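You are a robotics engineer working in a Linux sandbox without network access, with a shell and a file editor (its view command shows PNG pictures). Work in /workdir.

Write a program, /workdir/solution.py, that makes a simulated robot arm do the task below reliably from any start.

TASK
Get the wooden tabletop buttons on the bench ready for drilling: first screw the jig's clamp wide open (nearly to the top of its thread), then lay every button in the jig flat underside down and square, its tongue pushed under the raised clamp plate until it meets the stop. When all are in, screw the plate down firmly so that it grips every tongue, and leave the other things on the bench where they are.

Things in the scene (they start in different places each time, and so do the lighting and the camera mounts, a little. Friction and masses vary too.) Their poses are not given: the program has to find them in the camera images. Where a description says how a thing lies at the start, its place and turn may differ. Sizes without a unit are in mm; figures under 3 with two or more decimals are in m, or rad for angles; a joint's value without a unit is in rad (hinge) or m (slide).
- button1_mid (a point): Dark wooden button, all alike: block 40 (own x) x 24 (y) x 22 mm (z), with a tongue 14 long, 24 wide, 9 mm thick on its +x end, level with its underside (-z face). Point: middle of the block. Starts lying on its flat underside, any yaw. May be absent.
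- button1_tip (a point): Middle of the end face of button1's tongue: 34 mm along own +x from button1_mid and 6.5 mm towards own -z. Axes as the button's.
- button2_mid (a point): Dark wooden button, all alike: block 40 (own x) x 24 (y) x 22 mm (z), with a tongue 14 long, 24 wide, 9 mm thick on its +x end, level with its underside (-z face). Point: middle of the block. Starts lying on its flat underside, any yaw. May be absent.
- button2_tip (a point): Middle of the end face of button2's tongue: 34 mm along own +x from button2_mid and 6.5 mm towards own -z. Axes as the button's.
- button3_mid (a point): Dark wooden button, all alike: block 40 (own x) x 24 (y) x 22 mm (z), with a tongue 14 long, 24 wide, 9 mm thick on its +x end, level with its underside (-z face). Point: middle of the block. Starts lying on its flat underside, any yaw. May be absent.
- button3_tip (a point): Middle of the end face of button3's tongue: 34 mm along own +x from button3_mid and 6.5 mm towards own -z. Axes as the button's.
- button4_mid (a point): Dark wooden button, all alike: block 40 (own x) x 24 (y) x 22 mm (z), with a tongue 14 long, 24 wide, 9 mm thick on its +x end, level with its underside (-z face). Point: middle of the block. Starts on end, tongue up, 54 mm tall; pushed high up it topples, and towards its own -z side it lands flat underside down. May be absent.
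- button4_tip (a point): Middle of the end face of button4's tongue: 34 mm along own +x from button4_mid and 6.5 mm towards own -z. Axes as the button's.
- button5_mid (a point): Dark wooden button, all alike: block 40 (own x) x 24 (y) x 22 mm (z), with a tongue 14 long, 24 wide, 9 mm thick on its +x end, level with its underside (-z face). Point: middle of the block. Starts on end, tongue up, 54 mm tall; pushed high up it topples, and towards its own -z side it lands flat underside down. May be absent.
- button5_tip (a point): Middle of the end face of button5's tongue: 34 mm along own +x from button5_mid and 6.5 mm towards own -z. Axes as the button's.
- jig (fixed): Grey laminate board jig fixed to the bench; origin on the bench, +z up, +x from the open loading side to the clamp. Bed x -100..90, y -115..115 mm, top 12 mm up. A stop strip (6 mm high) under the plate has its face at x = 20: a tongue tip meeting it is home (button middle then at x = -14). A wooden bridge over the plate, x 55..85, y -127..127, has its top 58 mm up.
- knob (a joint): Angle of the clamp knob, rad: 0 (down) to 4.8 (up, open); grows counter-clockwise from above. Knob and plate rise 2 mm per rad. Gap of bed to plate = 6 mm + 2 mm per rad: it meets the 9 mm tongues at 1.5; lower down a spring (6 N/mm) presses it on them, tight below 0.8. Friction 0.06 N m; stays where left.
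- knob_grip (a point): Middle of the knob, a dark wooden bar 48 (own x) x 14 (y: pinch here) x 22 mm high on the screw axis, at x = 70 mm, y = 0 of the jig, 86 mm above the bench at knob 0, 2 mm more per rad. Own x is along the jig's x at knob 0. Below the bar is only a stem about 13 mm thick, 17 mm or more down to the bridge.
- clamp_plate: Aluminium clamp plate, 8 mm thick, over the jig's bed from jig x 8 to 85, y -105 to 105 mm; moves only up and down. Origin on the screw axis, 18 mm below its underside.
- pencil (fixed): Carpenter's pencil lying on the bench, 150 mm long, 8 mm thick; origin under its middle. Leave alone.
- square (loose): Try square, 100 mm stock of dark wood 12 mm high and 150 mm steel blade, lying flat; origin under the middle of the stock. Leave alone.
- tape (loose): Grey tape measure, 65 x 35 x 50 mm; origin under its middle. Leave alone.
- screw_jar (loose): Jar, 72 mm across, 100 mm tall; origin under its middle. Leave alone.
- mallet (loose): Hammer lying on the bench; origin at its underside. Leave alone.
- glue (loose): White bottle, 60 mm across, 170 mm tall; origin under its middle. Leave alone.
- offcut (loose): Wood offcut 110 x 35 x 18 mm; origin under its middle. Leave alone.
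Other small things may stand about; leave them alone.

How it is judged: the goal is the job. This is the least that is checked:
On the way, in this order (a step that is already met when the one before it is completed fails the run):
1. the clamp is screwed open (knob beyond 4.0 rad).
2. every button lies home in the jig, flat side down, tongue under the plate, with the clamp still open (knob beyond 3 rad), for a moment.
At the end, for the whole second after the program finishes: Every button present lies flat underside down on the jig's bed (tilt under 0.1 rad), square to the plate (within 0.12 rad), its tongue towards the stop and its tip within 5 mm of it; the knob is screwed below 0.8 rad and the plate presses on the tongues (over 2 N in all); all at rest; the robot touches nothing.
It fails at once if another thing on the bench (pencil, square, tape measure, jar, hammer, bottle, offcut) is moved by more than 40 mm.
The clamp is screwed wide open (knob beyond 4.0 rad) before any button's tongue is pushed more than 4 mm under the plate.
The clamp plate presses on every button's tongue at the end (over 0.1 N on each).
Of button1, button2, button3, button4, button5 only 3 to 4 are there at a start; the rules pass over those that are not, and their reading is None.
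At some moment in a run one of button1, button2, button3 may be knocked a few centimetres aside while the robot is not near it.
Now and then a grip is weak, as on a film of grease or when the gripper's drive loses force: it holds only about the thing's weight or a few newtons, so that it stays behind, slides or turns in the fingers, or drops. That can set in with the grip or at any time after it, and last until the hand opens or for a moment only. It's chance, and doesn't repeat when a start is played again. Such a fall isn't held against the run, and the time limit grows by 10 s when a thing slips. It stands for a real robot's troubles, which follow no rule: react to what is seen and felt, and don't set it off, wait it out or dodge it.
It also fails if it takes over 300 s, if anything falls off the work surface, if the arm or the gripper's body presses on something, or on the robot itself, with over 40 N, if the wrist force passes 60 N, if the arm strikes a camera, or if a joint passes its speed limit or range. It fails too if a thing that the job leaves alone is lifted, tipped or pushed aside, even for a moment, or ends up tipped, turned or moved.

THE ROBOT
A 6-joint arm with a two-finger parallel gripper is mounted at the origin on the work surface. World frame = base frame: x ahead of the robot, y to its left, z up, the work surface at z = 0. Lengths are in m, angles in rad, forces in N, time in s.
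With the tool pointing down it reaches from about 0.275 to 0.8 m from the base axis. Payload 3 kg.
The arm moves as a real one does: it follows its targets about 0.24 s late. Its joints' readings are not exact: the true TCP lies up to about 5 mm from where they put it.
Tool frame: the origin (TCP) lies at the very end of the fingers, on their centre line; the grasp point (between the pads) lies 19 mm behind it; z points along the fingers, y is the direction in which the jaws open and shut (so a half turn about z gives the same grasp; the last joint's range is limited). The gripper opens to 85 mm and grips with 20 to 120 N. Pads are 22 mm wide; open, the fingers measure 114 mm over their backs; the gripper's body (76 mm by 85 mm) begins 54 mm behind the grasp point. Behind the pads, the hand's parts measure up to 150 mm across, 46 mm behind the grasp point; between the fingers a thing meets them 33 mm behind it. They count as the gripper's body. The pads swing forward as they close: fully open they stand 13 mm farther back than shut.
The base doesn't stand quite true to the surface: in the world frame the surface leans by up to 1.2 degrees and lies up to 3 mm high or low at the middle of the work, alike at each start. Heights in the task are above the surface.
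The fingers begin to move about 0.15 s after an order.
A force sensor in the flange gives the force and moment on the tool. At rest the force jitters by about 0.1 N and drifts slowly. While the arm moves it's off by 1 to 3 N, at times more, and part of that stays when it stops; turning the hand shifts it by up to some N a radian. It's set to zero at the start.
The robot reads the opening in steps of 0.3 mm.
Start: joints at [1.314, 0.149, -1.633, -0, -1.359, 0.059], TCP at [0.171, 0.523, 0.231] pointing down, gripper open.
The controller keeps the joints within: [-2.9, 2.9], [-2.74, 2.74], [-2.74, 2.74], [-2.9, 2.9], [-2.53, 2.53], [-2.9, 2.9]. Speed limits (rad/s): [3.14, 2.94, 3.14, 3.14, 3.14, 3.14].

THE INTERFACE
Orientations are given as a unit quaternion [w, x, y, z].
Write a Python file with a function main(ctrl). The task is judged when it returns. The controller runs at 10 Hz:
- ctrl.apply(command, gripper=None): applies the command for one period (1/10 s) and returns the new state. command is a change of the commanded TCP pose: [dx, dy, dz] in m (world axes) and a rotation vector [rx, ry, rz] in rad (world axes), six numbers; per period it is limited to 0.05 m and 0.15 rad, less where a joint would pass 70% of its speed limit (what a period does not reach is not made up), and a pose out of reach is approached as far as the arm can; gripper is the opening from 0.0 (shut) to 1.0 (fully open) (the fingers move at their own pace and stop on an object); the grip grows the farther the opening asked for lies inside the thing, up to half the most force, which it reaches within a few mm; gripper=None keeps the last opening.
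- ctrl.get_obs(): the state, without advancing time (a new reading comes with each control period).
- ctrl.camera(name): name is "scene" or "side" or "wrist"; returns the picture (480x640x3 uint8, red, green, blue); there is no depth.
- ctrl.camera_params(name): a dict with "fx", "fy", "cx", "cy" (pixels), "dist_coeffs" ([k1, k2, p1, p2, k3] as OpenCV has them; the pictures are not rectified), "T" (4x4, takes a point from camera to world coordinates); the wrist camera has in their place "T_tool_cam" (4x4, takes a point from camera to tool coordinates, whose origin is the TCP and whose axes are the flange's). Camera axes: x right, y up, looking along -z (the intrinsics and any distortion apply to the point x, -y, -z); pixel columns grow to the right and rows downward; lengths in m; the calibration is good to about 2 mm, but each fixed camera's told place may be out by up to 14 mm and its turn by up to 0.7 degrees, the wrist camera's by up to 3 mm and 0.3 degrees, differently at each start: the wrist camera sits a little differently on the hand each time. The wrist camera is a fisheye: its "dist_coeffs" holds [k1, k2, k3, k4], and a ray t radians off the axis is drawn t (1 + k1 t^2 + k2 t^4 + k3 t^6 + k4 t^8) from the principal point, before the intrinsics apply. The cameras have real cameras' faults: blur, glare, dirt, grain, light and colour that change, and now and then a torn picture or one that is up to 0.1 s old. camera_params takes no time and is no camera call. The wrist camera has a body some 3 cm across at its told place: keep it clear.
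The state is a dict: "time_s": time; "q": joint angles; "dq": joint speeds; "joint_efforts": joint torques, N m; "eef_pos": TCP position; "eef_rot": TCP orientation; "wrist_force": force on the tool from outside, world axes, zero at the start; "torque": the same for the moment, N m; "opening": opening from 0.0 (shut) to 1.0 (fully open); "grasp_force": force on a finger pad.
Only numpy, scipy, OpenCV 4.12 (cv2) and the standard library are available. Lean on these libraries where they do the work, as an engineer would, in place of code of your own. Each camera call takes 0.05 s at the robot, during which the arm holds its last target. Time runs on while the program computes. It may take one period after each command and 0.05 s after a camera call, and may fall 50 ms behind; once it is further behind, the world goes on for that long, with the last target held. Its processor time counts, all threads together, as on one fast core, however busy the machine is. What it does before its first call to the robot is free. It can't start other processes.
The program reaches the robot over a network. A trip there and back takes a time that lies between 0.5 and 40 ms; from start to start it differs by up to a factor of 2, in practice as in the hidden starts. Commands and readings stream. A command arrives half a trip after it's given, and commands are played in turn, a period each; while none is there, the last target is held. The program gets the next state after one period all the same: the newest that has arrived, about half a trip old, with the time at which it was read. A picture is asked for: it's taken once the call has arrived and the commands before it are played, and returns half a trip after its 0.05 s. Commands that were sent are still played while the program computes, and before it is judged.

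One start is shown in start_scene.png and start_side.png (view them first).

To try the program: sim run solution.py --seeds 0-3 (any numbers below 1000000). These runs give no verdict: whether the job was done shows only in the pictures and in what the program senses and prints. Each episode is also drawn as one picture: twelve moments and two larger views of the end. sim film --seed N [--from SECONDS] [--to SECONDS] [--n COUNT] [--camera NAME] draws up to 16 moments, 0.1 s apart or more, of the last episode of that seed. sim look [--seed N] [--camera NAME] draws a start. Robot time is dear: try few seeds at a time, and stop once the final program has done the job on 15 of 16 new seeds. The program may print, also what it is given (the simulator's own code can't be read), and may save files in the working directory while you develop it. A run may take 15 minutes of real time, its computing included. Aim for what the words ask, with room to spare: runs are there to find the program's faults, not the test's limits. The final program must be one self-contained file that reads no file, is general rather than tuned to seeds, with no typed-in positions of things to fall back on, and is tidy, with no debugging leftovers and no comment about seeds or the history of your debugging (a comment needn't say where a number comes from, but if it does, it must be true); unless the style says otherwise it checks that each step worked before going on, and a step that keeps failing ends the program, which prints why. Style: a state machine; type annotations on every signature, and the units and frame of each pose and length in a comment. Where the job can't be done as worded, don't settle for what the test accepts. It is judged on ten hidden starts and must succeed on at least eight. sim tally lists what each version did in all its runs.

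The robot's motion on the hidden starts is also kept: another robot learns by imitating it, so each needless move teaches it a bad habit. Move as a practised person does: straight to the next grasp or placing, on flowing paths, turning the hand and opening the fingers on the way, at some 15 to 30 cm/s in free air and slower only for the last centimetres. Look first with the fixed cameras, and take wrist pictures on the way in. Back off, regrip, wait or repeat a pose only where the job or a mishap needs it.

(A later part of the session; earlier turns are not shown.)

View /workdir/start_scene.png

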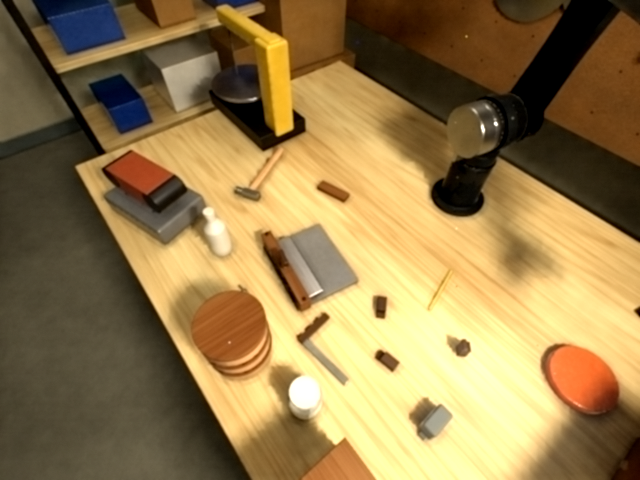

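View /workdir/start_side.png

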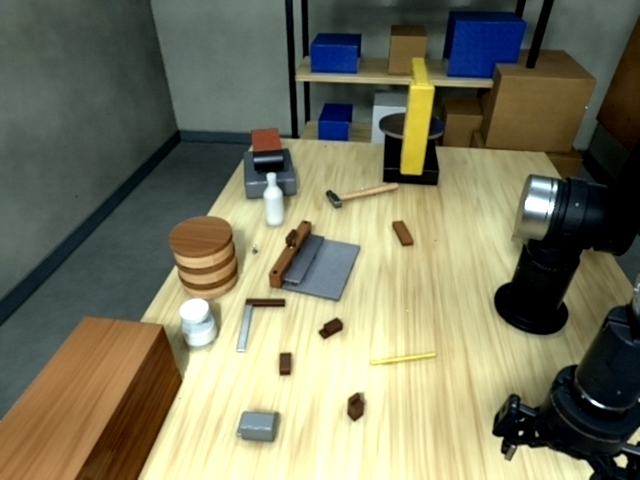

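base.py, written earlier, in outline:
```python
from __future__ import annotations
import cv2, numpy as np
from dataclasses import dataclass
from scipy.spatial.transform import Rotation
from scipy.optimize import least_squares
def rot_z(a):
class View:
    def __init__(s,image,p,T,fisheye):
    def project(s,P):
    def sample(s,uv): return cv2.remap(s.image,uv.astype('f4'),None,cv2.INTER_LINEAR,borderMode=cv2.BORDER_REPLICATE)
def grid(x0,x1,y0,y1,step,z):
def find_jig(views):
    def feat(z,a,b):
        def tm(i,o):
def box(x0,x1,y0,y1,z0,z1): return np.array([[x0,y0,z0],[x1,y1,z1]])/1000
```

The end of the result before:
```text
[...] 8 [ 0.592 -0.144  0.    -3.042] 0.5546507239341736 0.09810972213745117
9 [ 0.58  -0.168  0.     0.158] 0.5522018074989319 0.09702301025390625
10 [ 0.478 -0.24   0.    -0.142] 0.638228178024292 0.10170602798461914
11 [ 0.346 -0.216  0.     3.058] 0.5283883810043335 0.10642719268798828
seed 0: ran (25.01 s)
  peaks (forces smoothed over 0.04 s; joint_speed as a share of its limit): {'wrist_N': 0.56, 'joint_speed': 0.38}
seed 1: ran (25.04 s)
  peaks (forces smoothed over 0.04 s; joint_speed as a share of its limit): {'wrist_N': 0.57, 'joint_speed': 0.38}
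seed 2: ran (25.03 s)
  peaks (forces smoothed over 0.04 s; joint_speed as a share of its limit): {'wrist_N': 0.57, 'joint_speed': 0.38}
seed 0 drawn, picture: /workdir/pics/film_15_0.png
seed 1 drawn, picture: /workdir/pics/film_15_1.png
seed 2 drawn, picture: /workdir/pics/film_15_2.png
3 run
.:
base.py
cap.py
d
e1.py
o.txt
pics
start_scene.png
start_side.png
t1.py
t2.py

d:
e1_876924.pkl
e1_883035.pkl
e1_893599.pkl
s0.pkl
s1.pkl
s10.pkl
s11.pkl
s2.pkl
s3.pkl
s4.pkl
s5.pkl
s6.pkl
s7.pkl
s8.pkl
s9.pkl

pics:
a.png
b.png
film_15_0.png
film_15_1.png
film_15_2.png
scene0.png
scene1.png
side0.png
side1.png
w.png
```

```bash
cd /workdir; cat > t3.py <<'E'
from base import *
import pickle,glob
np.set_printoptions(precision=4,suppress=True,linewidth=200)
o=[]
for f in sorted(glob.glob('d/e1_*')):
    d=pickle.load(open(f,'rb'))
    o.append(np.hstack([d['shots'][k][0] for k in(1,2,3)]))
cv2.imwrite('pics/a.png',np.vstack(o)[...,::-1])
for c,o in d['log'][:30]+d['log'][30::8]:
    R=Rotation.from_quat(o['eef_rot'],scalar_first=True).as_matrix()
    print('%.3f'%o['time_s'],c,((o['eef_pos']-c[:3])*1e3).round(1),R[:2,2],o['wrist_force'].round(1),o['torque'].round(3),round(o['opening'],3))
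E
python3 t3.py
```

View /workdir/pics/a.png

```text
0.217 [0.1722 0.5212 0.2301 1.2491] [-1.5  1.4  0.6] [-0.0004 -0.0011] [-0.   0.1  0.1] [ 0.005 -0.005  0.008] 1.0
0.317 [0.1768 0.5171 0.2283 1.2316] [-6.1  5.4  2.4] [-0.0004 -0.001 ] [ 0.1 -0.1 -0.2] [ 0.007 -0.002 -0.014] 0.947
0.417 [0.1843 0.5105 0.2253 1.203 ] [-12.9  11.6   5.2] [-0.0005 -0.0016] [-0.3  0.6 -0.1] [0.041 0.032 0.011] 0.788
0.517 [0.1945 0.5013 0.2211 1.1638] [-19.2  16.8   6.8] [-0.0011 -0.0036] [-0.8 -0.5 -0.6] [0.009 0.025 0.002] 0.621
0.617 [0.2072 0.49   0.216  1.1152] [-24.7  21.9   9.2] [-0.0008 -0.0026] [-0.1  0.9 -0.3] [0.017 0.027 0.015] 0.6
0.717 [0.2221 0.4767 0.21   1.0582] [-29.7  26.7  11.9] [-0.0005 -0.0015] [-0.  -0.1  0.8] [0.011 0.004 0.005] 0.6
0.817 [0.2387 0.4618 0.2032 0.9943] [-34.1  31.1  14.2] [-0.0003 -0.0006] [-0.  -0.   1.2] [ 0.02   0.012 -0.022] 0.6
0.917 [0.2568 0.4457 0.1959 0.9251] [-38.   34.8  16. ] [-0.0003 -0.0004] [-0.5 -1.   0.2] [ 0.     0.002 -0.007] 0.6
1.017 [0.2758 0.4287 0.1883 0.8522] [-41.2  37.8  17.4] [-0.0003 -0.0004] [-0.1 -0.4  1. ] [ 0.02   0.012 -0.012] 0.6
1.117 [0.2953 0.4113 0.1804 0.7775] [-43.4  40.   18.4] [-0.0002 -0.0002] [-0.  -0.7  0.7] [ 0.012  0.012 -0.024] 0.6
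1.217 [0.3148 0.3939 0.1725 0.7028] [-44.6  41.2  18.9] [-0.0003 -0.0002] [-1.3 -1.2  0.3] [ 0.001 -0.007 -0.012] 0.6
1.317 [0.3339 0.3769 0.1648 0.6299] [-44.7  41.4  19. ] [-0.0001 -0.0001] [-1.2 -2.1 -0.4] [ 0.013 -0.011 -0.013] 0.6
1.417 [0.3519 0.3608 0.1575 0.5607] [-43.6  40.5  18.8] [0.0002 0.0003] [ 0.3 -1.8 -2.8] [ 0.017 -0.009 -0.018] 0.6
1.517 [0.3686 0.3459 0.1508 0.4968] [-41.3  38.9  19.8] [0.0023 0.0032] [ 0.5 -0.1 -0.6] [-0.014 -0.023  0.006] 0.6
1.617 [0.3835 0.3326 0.1448 0.4399] [-37.7  36.4  21.1] [0.0057 0.0069] [-0.3 -0.4 -0.8] [-0.008 -0.006 -0.014] 0.6
1.717 [0.3962 0.3213 0.1396 0.3912] [-33.5  32.7  19.9] [0.0067 0.0075] [-0.5 -1.3 -1.3] [-0.012 -0.013 -0.018] 0.6
1.817 [0.4064 0.3121 0.1355 0.352 ] [-28.5  28.   17.8] [0.0068 0.007 ] [-0.2 -0.1 -1.4] [-0.001 -0.024 -0.016] 0.6
1.917 [0.4139 0.3054 0.1325 0.3234] [-22.8  22.4  15.2] [0.0066 0.0064] [-1.4 -1.   1.1] [-0.024 -0.011 -0.007] 0.6
2.017 [0.4185 0.3014 0.1306 0.3059] [-17.2  15.9  11.5] [0.005  0.0046] [-1.5 -0.5  0.1] [-0.016 -0.026 -0.007] 0.6
2.117 [0.42 0.3  0.13 0.3 ] [-11.7   8.8   6.1] [0.0011 0.001 ] [-1.  -0.7 -0.5] [-0.015 -0.031 -0.025] 0.6
2.217 [0.42 0.3  0.13 0.3 ] [-7.4  2.9  1.4] [-0.0029 -0.0023] [-1.4 -0.6 -0.6] [-0.04  -0.012 -0.021] 0.6
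2.317 [0.42 0.3  0.13 0.3 ] [-4.   0.8  0.1] [-0.0028 -0.0022] [-1.3 -0.9  0.3] [-0.017 -0.027 -0.027] 0.6
2.417 [0.42 0.3  0.13 0.3 ] [-1.8  0.4  0.3] [-0.0013 -0.001 ] [-1.2 -0.9  0.3] [-0.012 -0.011 -0.014] 0.6
2.517 [0.42 0.3  0.13 0.3 ] [-0.9  0.4  0.4] [-0.0006 -0.0004] [-1.2 -1.  -0.8] [ 0.027 -0.008 -0.031] 0.6
2.617 [0.42 0.3  0.13 0.3 ] [-0.4  0.3  0.5] [-0.0003 -0.0002] [-1.2 -0.8 -0.6] [ 0.013 -0.014 -0.028] 0.6
2.717 [0.42 0.3  0.13 0.3 ] [-0.3  0.3  0.5] [-0.0002 -0.0001] [-1.2 -1.2 -0.3] [-0.01  -0.018 -0.026] 0.6
2.817 [0.42 0.3  0.13 0.3 ] [-0.1  0.3  0.5] [-0.0002 -0.0001] [-1.  -1.2 -0.2] [ 0.018 -0.008 -0.03 ] 0.6
2.983 [0.4203 0.298  0.13   0.2967] [-0.3  2.2  0.5] [-0.0001 -0.    ] [-1.2 -1.1 -0.4] [ 0.003 -0.012 -0.016] 0.6
3.083 [0.4213 0.2922 0.13   0.287 ] [-0.9  7.6  0.5] [0.     0.0001] [-1.  -1.1 -0.2] [ 0.019  0.01  -0.028] 0.6
3.183 [0.4229 0.2828 0.13   0.2714] [-1.2 15.5  0.5] [0.0003 0.0003] [-0.9 -1.   0.4] [ 0.021 -0.01  -0.012] 0.6
3.283 [0.425  0.2702 0.13   0.2504] [-1.3 23.9  0.2] [0.0001 0.0001] [-0.5 -0.4 -0.4] [ 0.041 -0.02  -0.018] 0.6
4.083 [0.4471 0.1372 0.13   0.0286] [-4.9 35.   0.9] [0.0006 0.0003] [-1.1 -1.8 -0.2] [-0.012 -0.02  -0.029] 0.6
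4.883 [0.45 0.12 0.13 0.  ] [0.1 0.6 0.5] [-0.0001  0.    ] [-0.7 -0.9  0.1] [ 0.009  0.003 -0.014] 0.6
5.750 [ 0.4666  0.0633  0.1321 -0.0292] [-10.6  32.2  -1.5] [0.     0.0001] [-1.5 -0.9 -0.3] [ 0.029 -0.011 -0.015] 0.6
6.550 [ 0.5139 -0.0983  0.1379 -0.1124] [-12.6  47.1   0.5] [ 0.0084 -0.0002] [-0.9 -0.9 -0.7] [ 0.016 -0.007 -0.015] 0.6
7.350 [ 0.5305 -0.1549  0.14   -0.1416] [-0.7  2.8  0.3] [ 0.0003 -0.    ] [-2.2 -0.1 -0.3] [-0.013 -0.034 -0.02 ] 0.6
8.217 [ 0.5489 -0.1576  0.14   -0.1416] [-15.1   2.2   0.9] [ 0.0004 -0.0001] [-2.5 -0.8 -0.2] [ 0.011 -0.    -0.02 ] 0.6
9.017 [ 0.6196 -0.1676  0.14   -0.1416] [-7.7 -3.2  0.1] [-0.0003  0.0001] [-2.5 -1.6  0.2] [-0.012 -0.036 -0.033] 0.6
9.875 [ 0.6203 -0.1677  0.14   -0.171 ] [-0.5  0.4  0.6] [0.0001 0.0001] [-2.3 -1.5 -0.4] [ 0.002 -0.001 -0.029] 0.6
10.675 [ 0.6344 -0.1698  0.14   -0.7416] [-5.2  0.3  0.7] [0.0003 0.    ] [-1.7  0.4 -0.3] [-0.006 -0.009 -0.025] 0.6
11.475 [ 0.6486 -0.1718  0.14   -1.3122] [-2.7  0.6  0.6] [ 0.0001 -0.    ] [-2.7 -0.4  0.1] [-0.005 -0.033 -0.013] 0.6
12.275 [ 0.6493 -0.1719  0.14   -1.3416] [0.1 0.3 0.6] [0. 0.] [-2.6  0.   0. ] [-0.007 -0.026 -0.006] 0.6
13.133 [ 0.6304 -0.1692  0.14   -1.6692] [ 9.3 -0.4 -2. ] [-0.009  0.002] [-2.5  0.6  0.1] [ 0.01  -0.038 -0.006] 0.6
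13.933 [ 0.5901 -0.1634  0.14   -2.3659] [11.6  2.  -1.5] [-0.0085  0.0019] [-1.5  1.5 -0.3] [-0.026 -0.014 -0.007] 0.6
14.733 [ 0.58   -0.162   0.14   -2.5416] [ 1.   2.7 -0. ] [-0.0027  0.0007] [-1.5  1.8 -0.3] [-0.035 -0.014  0.005] 0.6
15.600 [ 0.58   -0.162   0.14   -2.4803] [0.1 0.2 0.5] [-0.0001  0.0001] [-2.4  2.2  0.2] [-0.027 -0.024  0.019] 0.6
16.400 [ 0.58   -0.162   0.14   -2.0131] [0.1 0.2 0.5] [0. 0.] [-1.4  1.3 -0.4] [-0.008 -0.017  0.007] 0.6
17.200 [ 0.58   -0.162   0.14   -1.1942] [0.1 0.2 0.6] [0.0001 0.    ] [-2.9  0.7 -0.6] [-0.013 -0.038 -0.017] 0.6
18.000 [ 0.58   -0.162   0.14   -0.2262] [0.1 0.2 0.5] [-0.      0.0001] [-1.8 -0.7 -0.1] [ 0.002 -0.011 -0.015] 0.6
18.800 [ 0.58   -0.162   0.14    0.6514] [0.1 0.2 0.6] [0.     0.0001] [-0.2 -0.2  0.4] [-0.008 -0.    -0.004] 0.6
19.600 [ 0.58   -0.162   0.14    1.2215] [0.1 0.2 0.5] [-0.      0.0001] [-0.2 -0.6  0.2] [-0.004 -0.009 -0.025] 0.6
20.400 [ 0.58   -0.162   0.14    1.3584] [0.1 0.2 0.5] [0.     0.0001] [ 0.4  0.1 -0.4] [-0.012  0.017  0.003] 0.6
21.267 [ 0.5775 -0.16    0.1367  1.2767] [ 2.1 -1.7  3. ] [-0.0003  0.0001] [ 0.1  0.3 -0.3] [-0.018  0.004  0.004] 0.6
22.067 [ 0.5538 -0.1407  0.1053  0.4911] [  7.  -11.7  11.5] [0. 0.] [ 0.9 -1.8  1. ] [ 0.007  0.011 -0.006] 0.6
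22.867 [ 0.535  -0.1255  0.0804 -0.1324] [ 2.1 -7.3  4.9] [0. 0.] [-1.1 -1.3  0.2] [ 0.005  0.012 -0.023] 0.6
23.667 [ 0.5347 -0.1252  0.08   -0.1416] [0.2 0.2 0.6] [0.0001 0.    ] [-2.1 -1.4  0.3] [-0.003 -0.015 -0.028] 0.6
```

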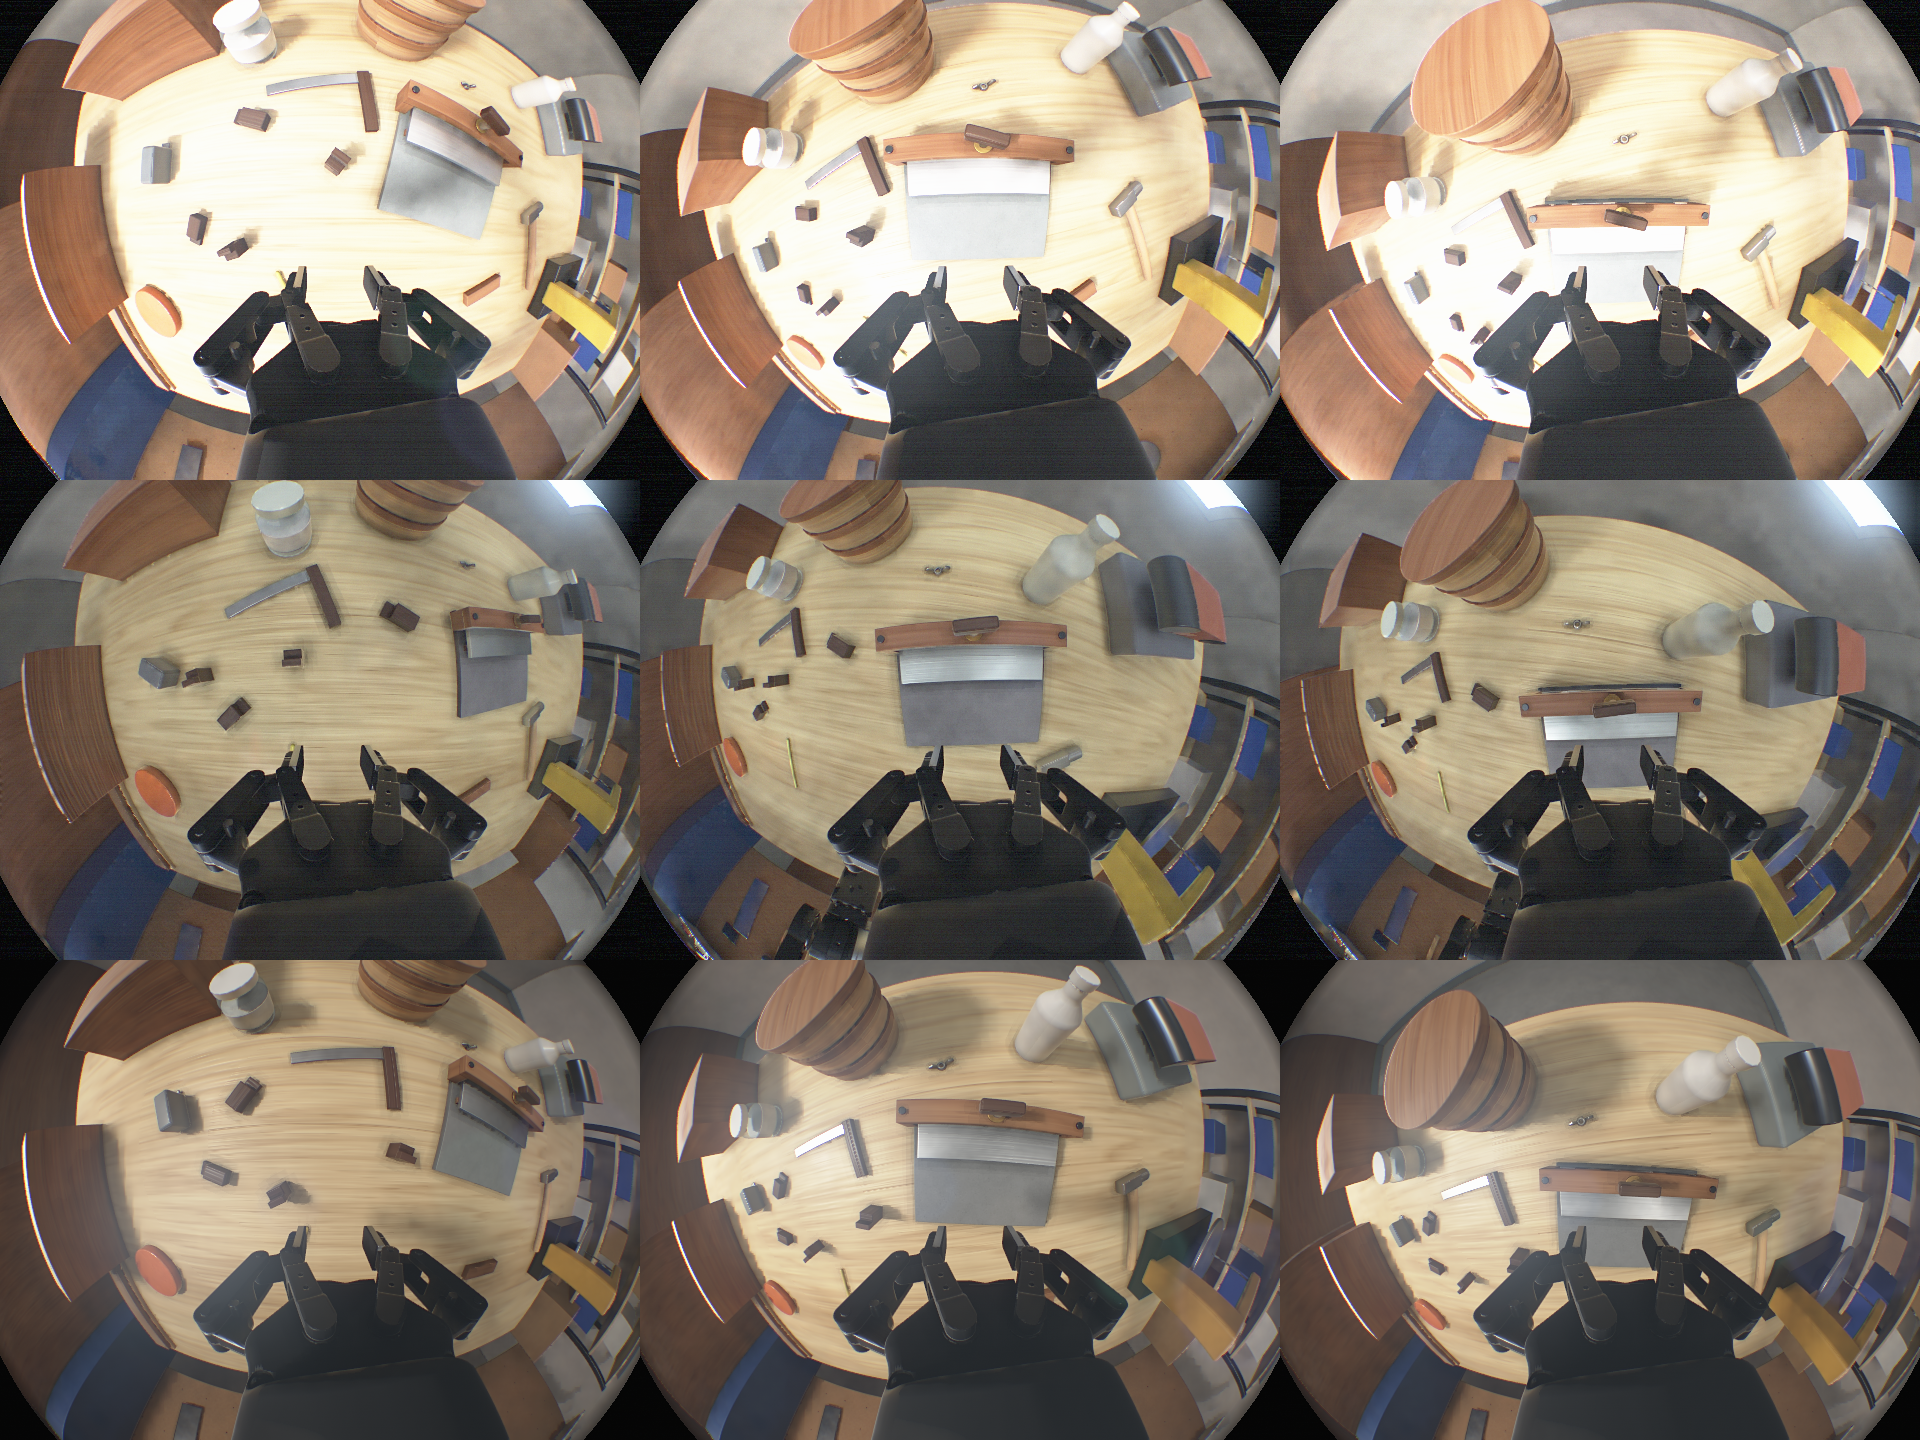

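```bash
cd /workdir; cat >> base.py <<'E'
def edge_points(boxes,step):
    P,D=[],[]
    for b in boxes:
        c=b[0]+CORN*(b[1]-b[0])
        for i,j in EDG:
            L=np.linalg.norm(c[j]-c[i]); n=max(1,int(L/step)); t=(np.arange(n)+.5)/n
            P.append(c[i]+t[:,None]*(c[j]-c[i])); D.append(np.tile((c[j]-c[i])/L,(n,1)))
    return np.vstack(P),np.vstack(D)
def hidden(P,eye,boxes):
    d=eye-P; h=np.zeros(len(P),bool)
    for b in boxes:
        t0,t1=(b[0]+1e-5-P)/d,(b[1]-1e-5-P)/d
        h|=np.maximum(np.minimum(t0,t1).max(1),0)<np.maximum(t0,t1).min(1)
    return h
def fit6(v,boxes,p,use,radii=(10,6,3,2,2)):
    P0,D0=edge_points(boxes,.004); k=use(P0); P0,D0=P0[k],D0[k]
    RR=lambda p:Rotation.from_rotvec([p[4],p[5],0]).as_matrix()@rot_z(p[3])
    for r in radii:
        R=RR(p); k=~hidden(P0,(v.eye-p[:3])@R,boxes); P,D=P0[k],D0[k]
        uv=v.project(P@R.T+p[:3]); k=~((uv[:,1]>262)&(abs(uv[:,0]-340)<60+(uv[:,1]-262)*1.3)); P,D,uv=P[k],D[k],uv[k]
        t=v.project((P+D*1e-3)@R.T+p[:3])-uv; n=t[:,::-1]*[1,-1]/np.linalg.norm(t,axis=1)[:,None]
        s=np.arange(-r-1,r+1.01,.25); pr=np.sqrt(v.sample(uv[:,None]+s[None,:,None]*n[:,None]))**2
        pr=cv2.GaussianBlur(pr,(9,1),2)
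        g=np.linalg.norm(pr[:,4:]-pr[:,:-4],axis=2); s=s[2:-2]
        i=(g*np.exp(-.5*(s/(r*1.2))**2)).argmax(1); w=np.minimum(g.max(1)/20,1); tg=uv+s[i][:,None]*n
        f=lambda q:((v.project(P@RR(q).T+q[:3])-tg)*n).sum(1)*w
        p=least_squares(f,p,loss='cauchy',f_scale=r/5,x_scale=[.001]*3+[.01]*3).x
    return p,np.median(abs(f(p)))
def wv(d,k):
    im,o=d['shots'][k]; T=np.eye(4);T[:3,:3]=Rotation.from_quat(o['eef_rot'],scalar_first=True).as_matrix();T[:3,3]=o['eef_pos']
    return View(im,d['P']['wrist'],T@d['P']['wrist']['T_tool_cam'],True)
E
cat > t3.py <<'E'
from base import *
import pickle,glob
np.set_printoptions(precision=4,suppress=True,linewidth=200)
o=[]
B=JIG+[box(8,85,-105,105,21,29)]
for f in sorted(glob.glob('d/e1_*')):
    d=pickle.load(open(f,'rb')); p=np.r_[d['j'],0,0]; row=[]
    for k in (2,3,4,5,6,7,1):
        v=wv(d,k); q,e=fit6(v,B,p,lambda P:np.isin(P[:,2].round(3),[.012,.058]),(10,6,3,2,2) if k==2 else (5,3,2,2)); print(k,q,e)
        if k==2:p=q
        if k in(2,7):
            im=cv2.resize(v.image[90:290,210:460].astype('u1'),None,fx=3,fy=3,interpolation=cv2.INTER_CUBIC)
            if k==7: row.append(im.copy())
            Rt=Rotation.from_rotvec([q[4],q[5],0]).as_matrix(); v.eye=(v.eye-q[:3])@Rt+q[:3]; v.R=Rt.T@v.R
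            draw(im,v,B,q,3,off=np.array([210,90])); row.append(im)
    o.append(np.hstack(row))
cv2.imwrite('pics/a.png',np.vstack(o[:2])[...,::-1])
E
python3 t3.py
```

View /workdir/pics/a.png

```text
2 [ 0.5651 -0.0899  0.0028 -0.2141 -0.0084 -0.0169] 0.22460984007587692
3 [ 0.5666 -0.0899  0.0026 -0.2177 -0.0052 -0.0032] 0.23713991795272094
4 [ 0.5598 -0.0916 -0.0109 -0.2389  0.0909  0.0652] 0.28114398602432294
5 [ 0.5672 -0.0875  0.01   -0.1768 -0.0251 -0.1744] 0.41769619284244014
6 [ 0.5668 -0.0943  0.0145 -0.2193 -0.0339 -0.1499] 0.1830264300166281
7 [ 0.5615 -0.0927  0.0101 -0.1917  0.0895 -0.0303] 0.32962477801725254
1 [ 0.5665 -0.0898  0.0035 -0.2166 -0.0057  0.0025] 0.06368419315577503
2 [ 0.5666 -0.2221  0.0056  0.1958  0.0028  0.0156] 0.22978492517216223
3 [ 0.5681 -0.2214  0.0034  0.1909  0.006  -0.0102] 0.23940511557646887
4 [ 0.572  -0.2201  0.0072  0.1962 -0.0138 -0.0072] 0.23291997877987314
5 [ 0.567  -0.2215  0.0174  0.2004  0.0071 -0.2005] 0.23107270441618696
6 [ 0.5657 -0.2268  0.0077  0.1914 -0.0107  0.0206] 0.10399632707860519
7 [ 0.5672 -0.2216  0.005   0.1954 -0.0031  0.0071] 0.22796135693513725
1 [ 0.5685 -0.2189  0.0055  0.1927 -0.0099 -0.0025] 0.21792699745236094
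2 [ 0.5755 -0.1774  0.0044 -0.1894 -0.0219  0.0119] 0.055754992619378704
3 [ 0.5747 -0.1906  0.003  -0.187  -0.007  -0.0188] 0.14122442196571822
4 [ 0.5771 -0.1859  0.0072 -0.1859 -0.0113 -0.0068] 0.2279810195270322
5 [ 0.5785 -0.1875  0.0044 -0.1848 -0.0073 -0.0093] 0.1632107657353166
6 [ 0.5783 -0.1806  0.0043 -0.1877 -0.0114  0.0027] 0.10958654713670032
7 [ 0.5719 -0.1782  0.0115 -0.2    -0.0429  0.0541] 0.23249359863888971
1 [ 0.5732 -0.1815  0.0071 -0.1991 -0.0272  0.0241] 0.23848304426189534
```

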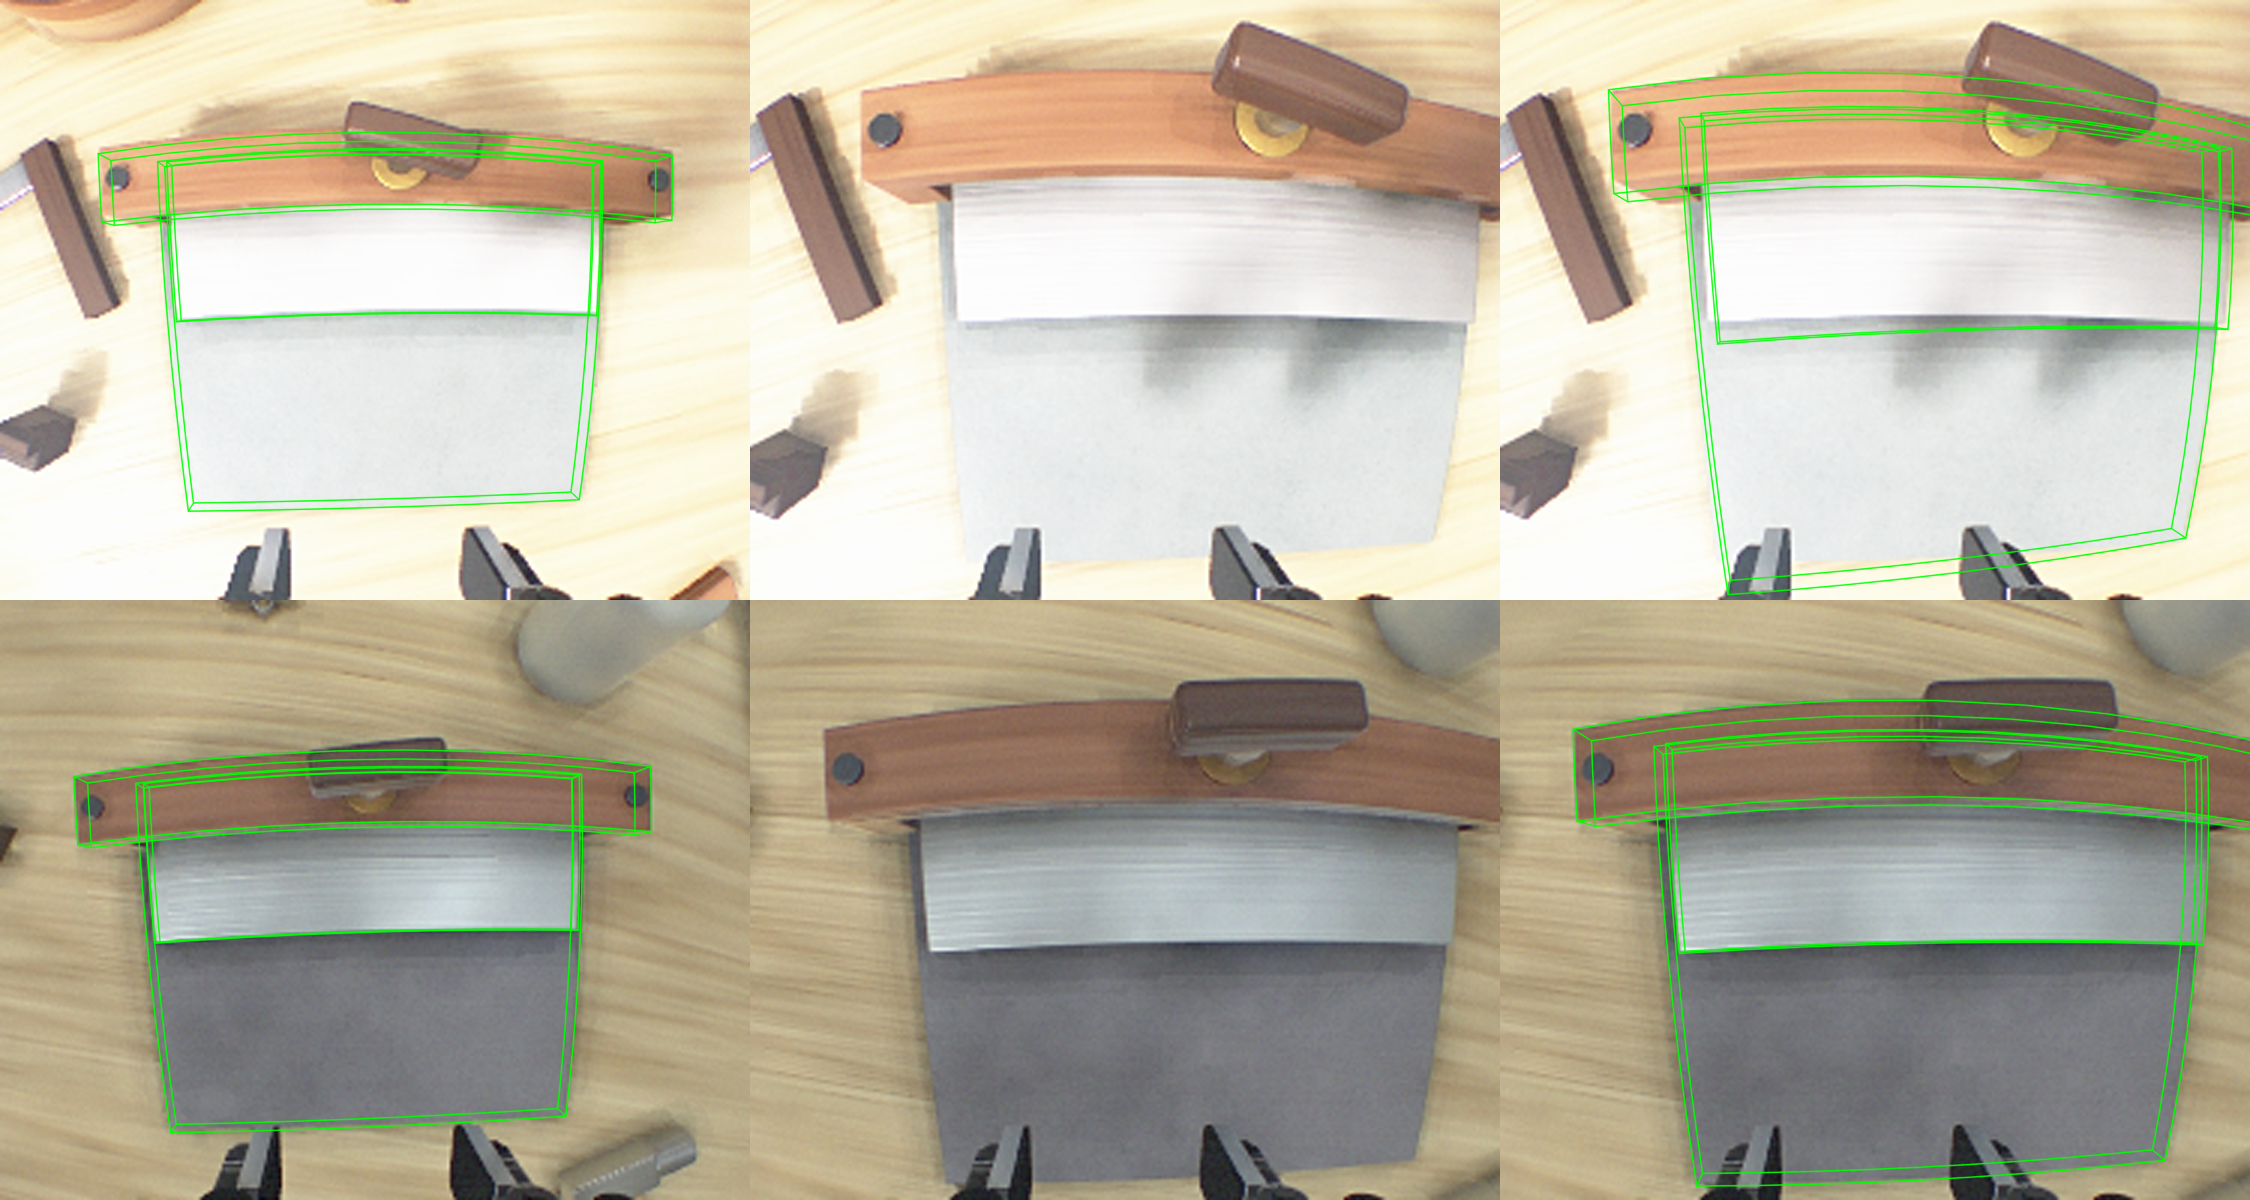

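```bash
cd /workdir; cat base.py > e2.py; cat >> e2.py <<'E'
import pickle
def main(ctrl):
    o=ctrl.get_obs(); shots=[]
    P={c:ctrl.camera_params(c) for c in('scene','side','wrist')}
    cur=np.r_[o['eef_pos'],o['q'][0]-o['q'][5]]
    def go(g,T):
        nonlocal cur
        g=np.array(g);n=int(T*10);a=cur.copy()
        for k in range(1,n+4):
            s=.5-.5*np.cos(np.pi*min(1,k/n)); nx=a+(g-a)*s; d=nx-cur; cur=nx
            o=ctrl.apply([*d[:3],0,0,d[3]],0.0)
    for m,(x,y) in enumerate([(.35,.38),(.65,.32),(.3,0),(.45,.03),(.63,-.2)]):
        go([x,y,.12,0],1.8); go([x,y,.02,0],.8); f0=ctrl.get_obs()['wrist_force'][2]; L=[]
        for k in range(40):
            o=ctrl.apply([0,0,-.001,0,0,0]); cur[2]-=.001; L.append((cur[2]*1e3,o['eef_pos'][2]*1e3,o['wrist_force'][2]-f0))
            if L[-1][2]>5: break
        for k in range(4):
            o=ctrl.apply([0]*6);L.append((cur[2]*1e3,o['eef_pos'][2]*1e3,o['wrist_force'][2]-f0))
        print(x,y,np.round(L[-8:],1).tolist())
        go([x,y,.12,0],.8)
E
sim run e2.py --seeds 3,10
```

```text
seed 3: stopped at 19.67 s: the force at the wrist passed 60 N (19.67 s)
  peaks (forces smoothed over 0.04 s; joint_speed as a share of its limit): {'wrist_N': 62.27, 'joint_speed': 0.34}
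  printed:
    0.35 0.38 [[-1.0, 2.0, -0.2], [-2.0, 1.0, 0.3], [-3.0, -0.0, 0.0], [-4.0, -0.7, 21.1], [-4.0, -0.8, 28.6], [-4.0, -0.8, 39.6], [-4.0, -0.8, 42.4], [-4.0, -0.9, 43.8]]
    0.65 0.32 [[-1.0, 2.0, 0.4], [-2.0, 1.0, -0.1], [-3.0, -0.0, -0.6], [-4.0, -1.0, 7.6], [-4.0, -1.0, 12.8], [-4.0, -1.0, 12.4], [-4.0, -1.0, 13.7], [-4.0, -1.0, 13.8]]
seed 10: stopped at 19.67 s: the force at the wrist passed 60 N (19.67 s)
  peaks (forces smoothed over 0.04 s; joint_speed as a share of its limit): {'wrist_N': 61.77, 'joint_speed': 0.34}
  printed:
    0.35 0.38 [[-1.0, 1.9, -0.4], [-2.0, 0.9, -0.4], [-3.0, -0.1, -0.2], [-4.0, -0.8, 22.2], [-4.0, -0.8, 29.2], [-4.0, -0.8, 39.2], [-4.0, -0.8, 41.9], [-4.0, -0.8, 43.1]]
    0.65 0.32 [[-1.0, 1.9, 0.3], [-2.0, 0.8, 0.3], [-3.0, -0.1, -0.1], [-4.0, -0.9, 7.0], [-4.0, -1.0, 12.6], [-4.0, -1.0, 12.6], [-4.0, -1.0, 13.9], [-4.0, -1.0, 13.9]]
seed 3 drawn, picture: /workdir/pics/film_17_3.png
seed 10 drawn, picture: /workdir/pics/film_17_10.png
2 run
```

```bash
cd /workdir; python3 - <<'E'
s=open('e2.py').read()
s=s.replace("[(.35,.38),(.65,.32),(.3,0),(.45,.03),(.63,-.2)]","[(.33,0),(.5,.08),(.62,-.1),(.6,-.3)]").replace("go([x,y,.02,0],.8)","go([x,y,.009,0],1.)").replace("-.001,0,0,0]); cur[2]-=.001","-.0004,0,0,0]); cur[2]-=.0004").replace("range(4):","range(0):").replace("L[-8:]","L[-4:]").replace(">5:",">3:")
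open('e2.py','w').write(s)
E
sim run e2.py --seeds 3
cat > t3.py <<'E'
from base import *
import pickle,glob
o=[]
for i in (0,1,2,6,8,11):
    d=pickle.load(open('d/s%d.pkl'%i,'rb')); v=View(d['wrist'][0],d['wrist_p'],d['wrist_p']['T_tool_cam'],True)
    im=cv2.resize(v.image[260:320,250:430].astype('u1'),None,fx=6,fy=6,interpolation=cv2.INTER_CUBIC)
    draw(im,v,[box(-11,11,42.5,50,-50,-13),box(-11,11,-50,-42.5,-50,-13)],np.zeros(4),6,off=np.array([250,260])); o.append(im)
cv2.imwrite('pics/a.png',np.hstack([np.vstack(o[:3]),np.vstack(o[3:])])[...,::-1])
E
python3 t3.py
```

View /workdir/pics/a.png

```text
seed 3: ran (28.21 s)
  peaks (forces smoothed over 0.04 s; joint_speed as a share of its limit): {'wrist_N': 19.12, 'joint_speed': 0.39}
  printed:
    0.33 0 [[1.4, 2.9, 0.0], [1.0, 2.5, 0.3], [0.6, 2.1, 0.1], [0.2, 1.8, 8.8]]
    0.5 0.08 [[0.2, 1.7, -0.1], [-0.2, 1.3, 0.3], [-0.6, 1.0, -0.0], [-1.0, 0.8, 9.2]]
    0.62 -0.1 [[1.0, 2.5, -0.5], [0.6, 2.1, -0.5], [0.2, 1.7, 0.4], [-0.2, 1.7, 6.5]]
    0.6 -0.3 [[2.6, 4.1, -0.4], [2.2, 3.8, -0.4], [1.8, 3.3, -0.1], [1.4, 3.1, 4.3]]
seed 3 drawn, picture: /workdir/pics/film_18_3.png
1 run
```

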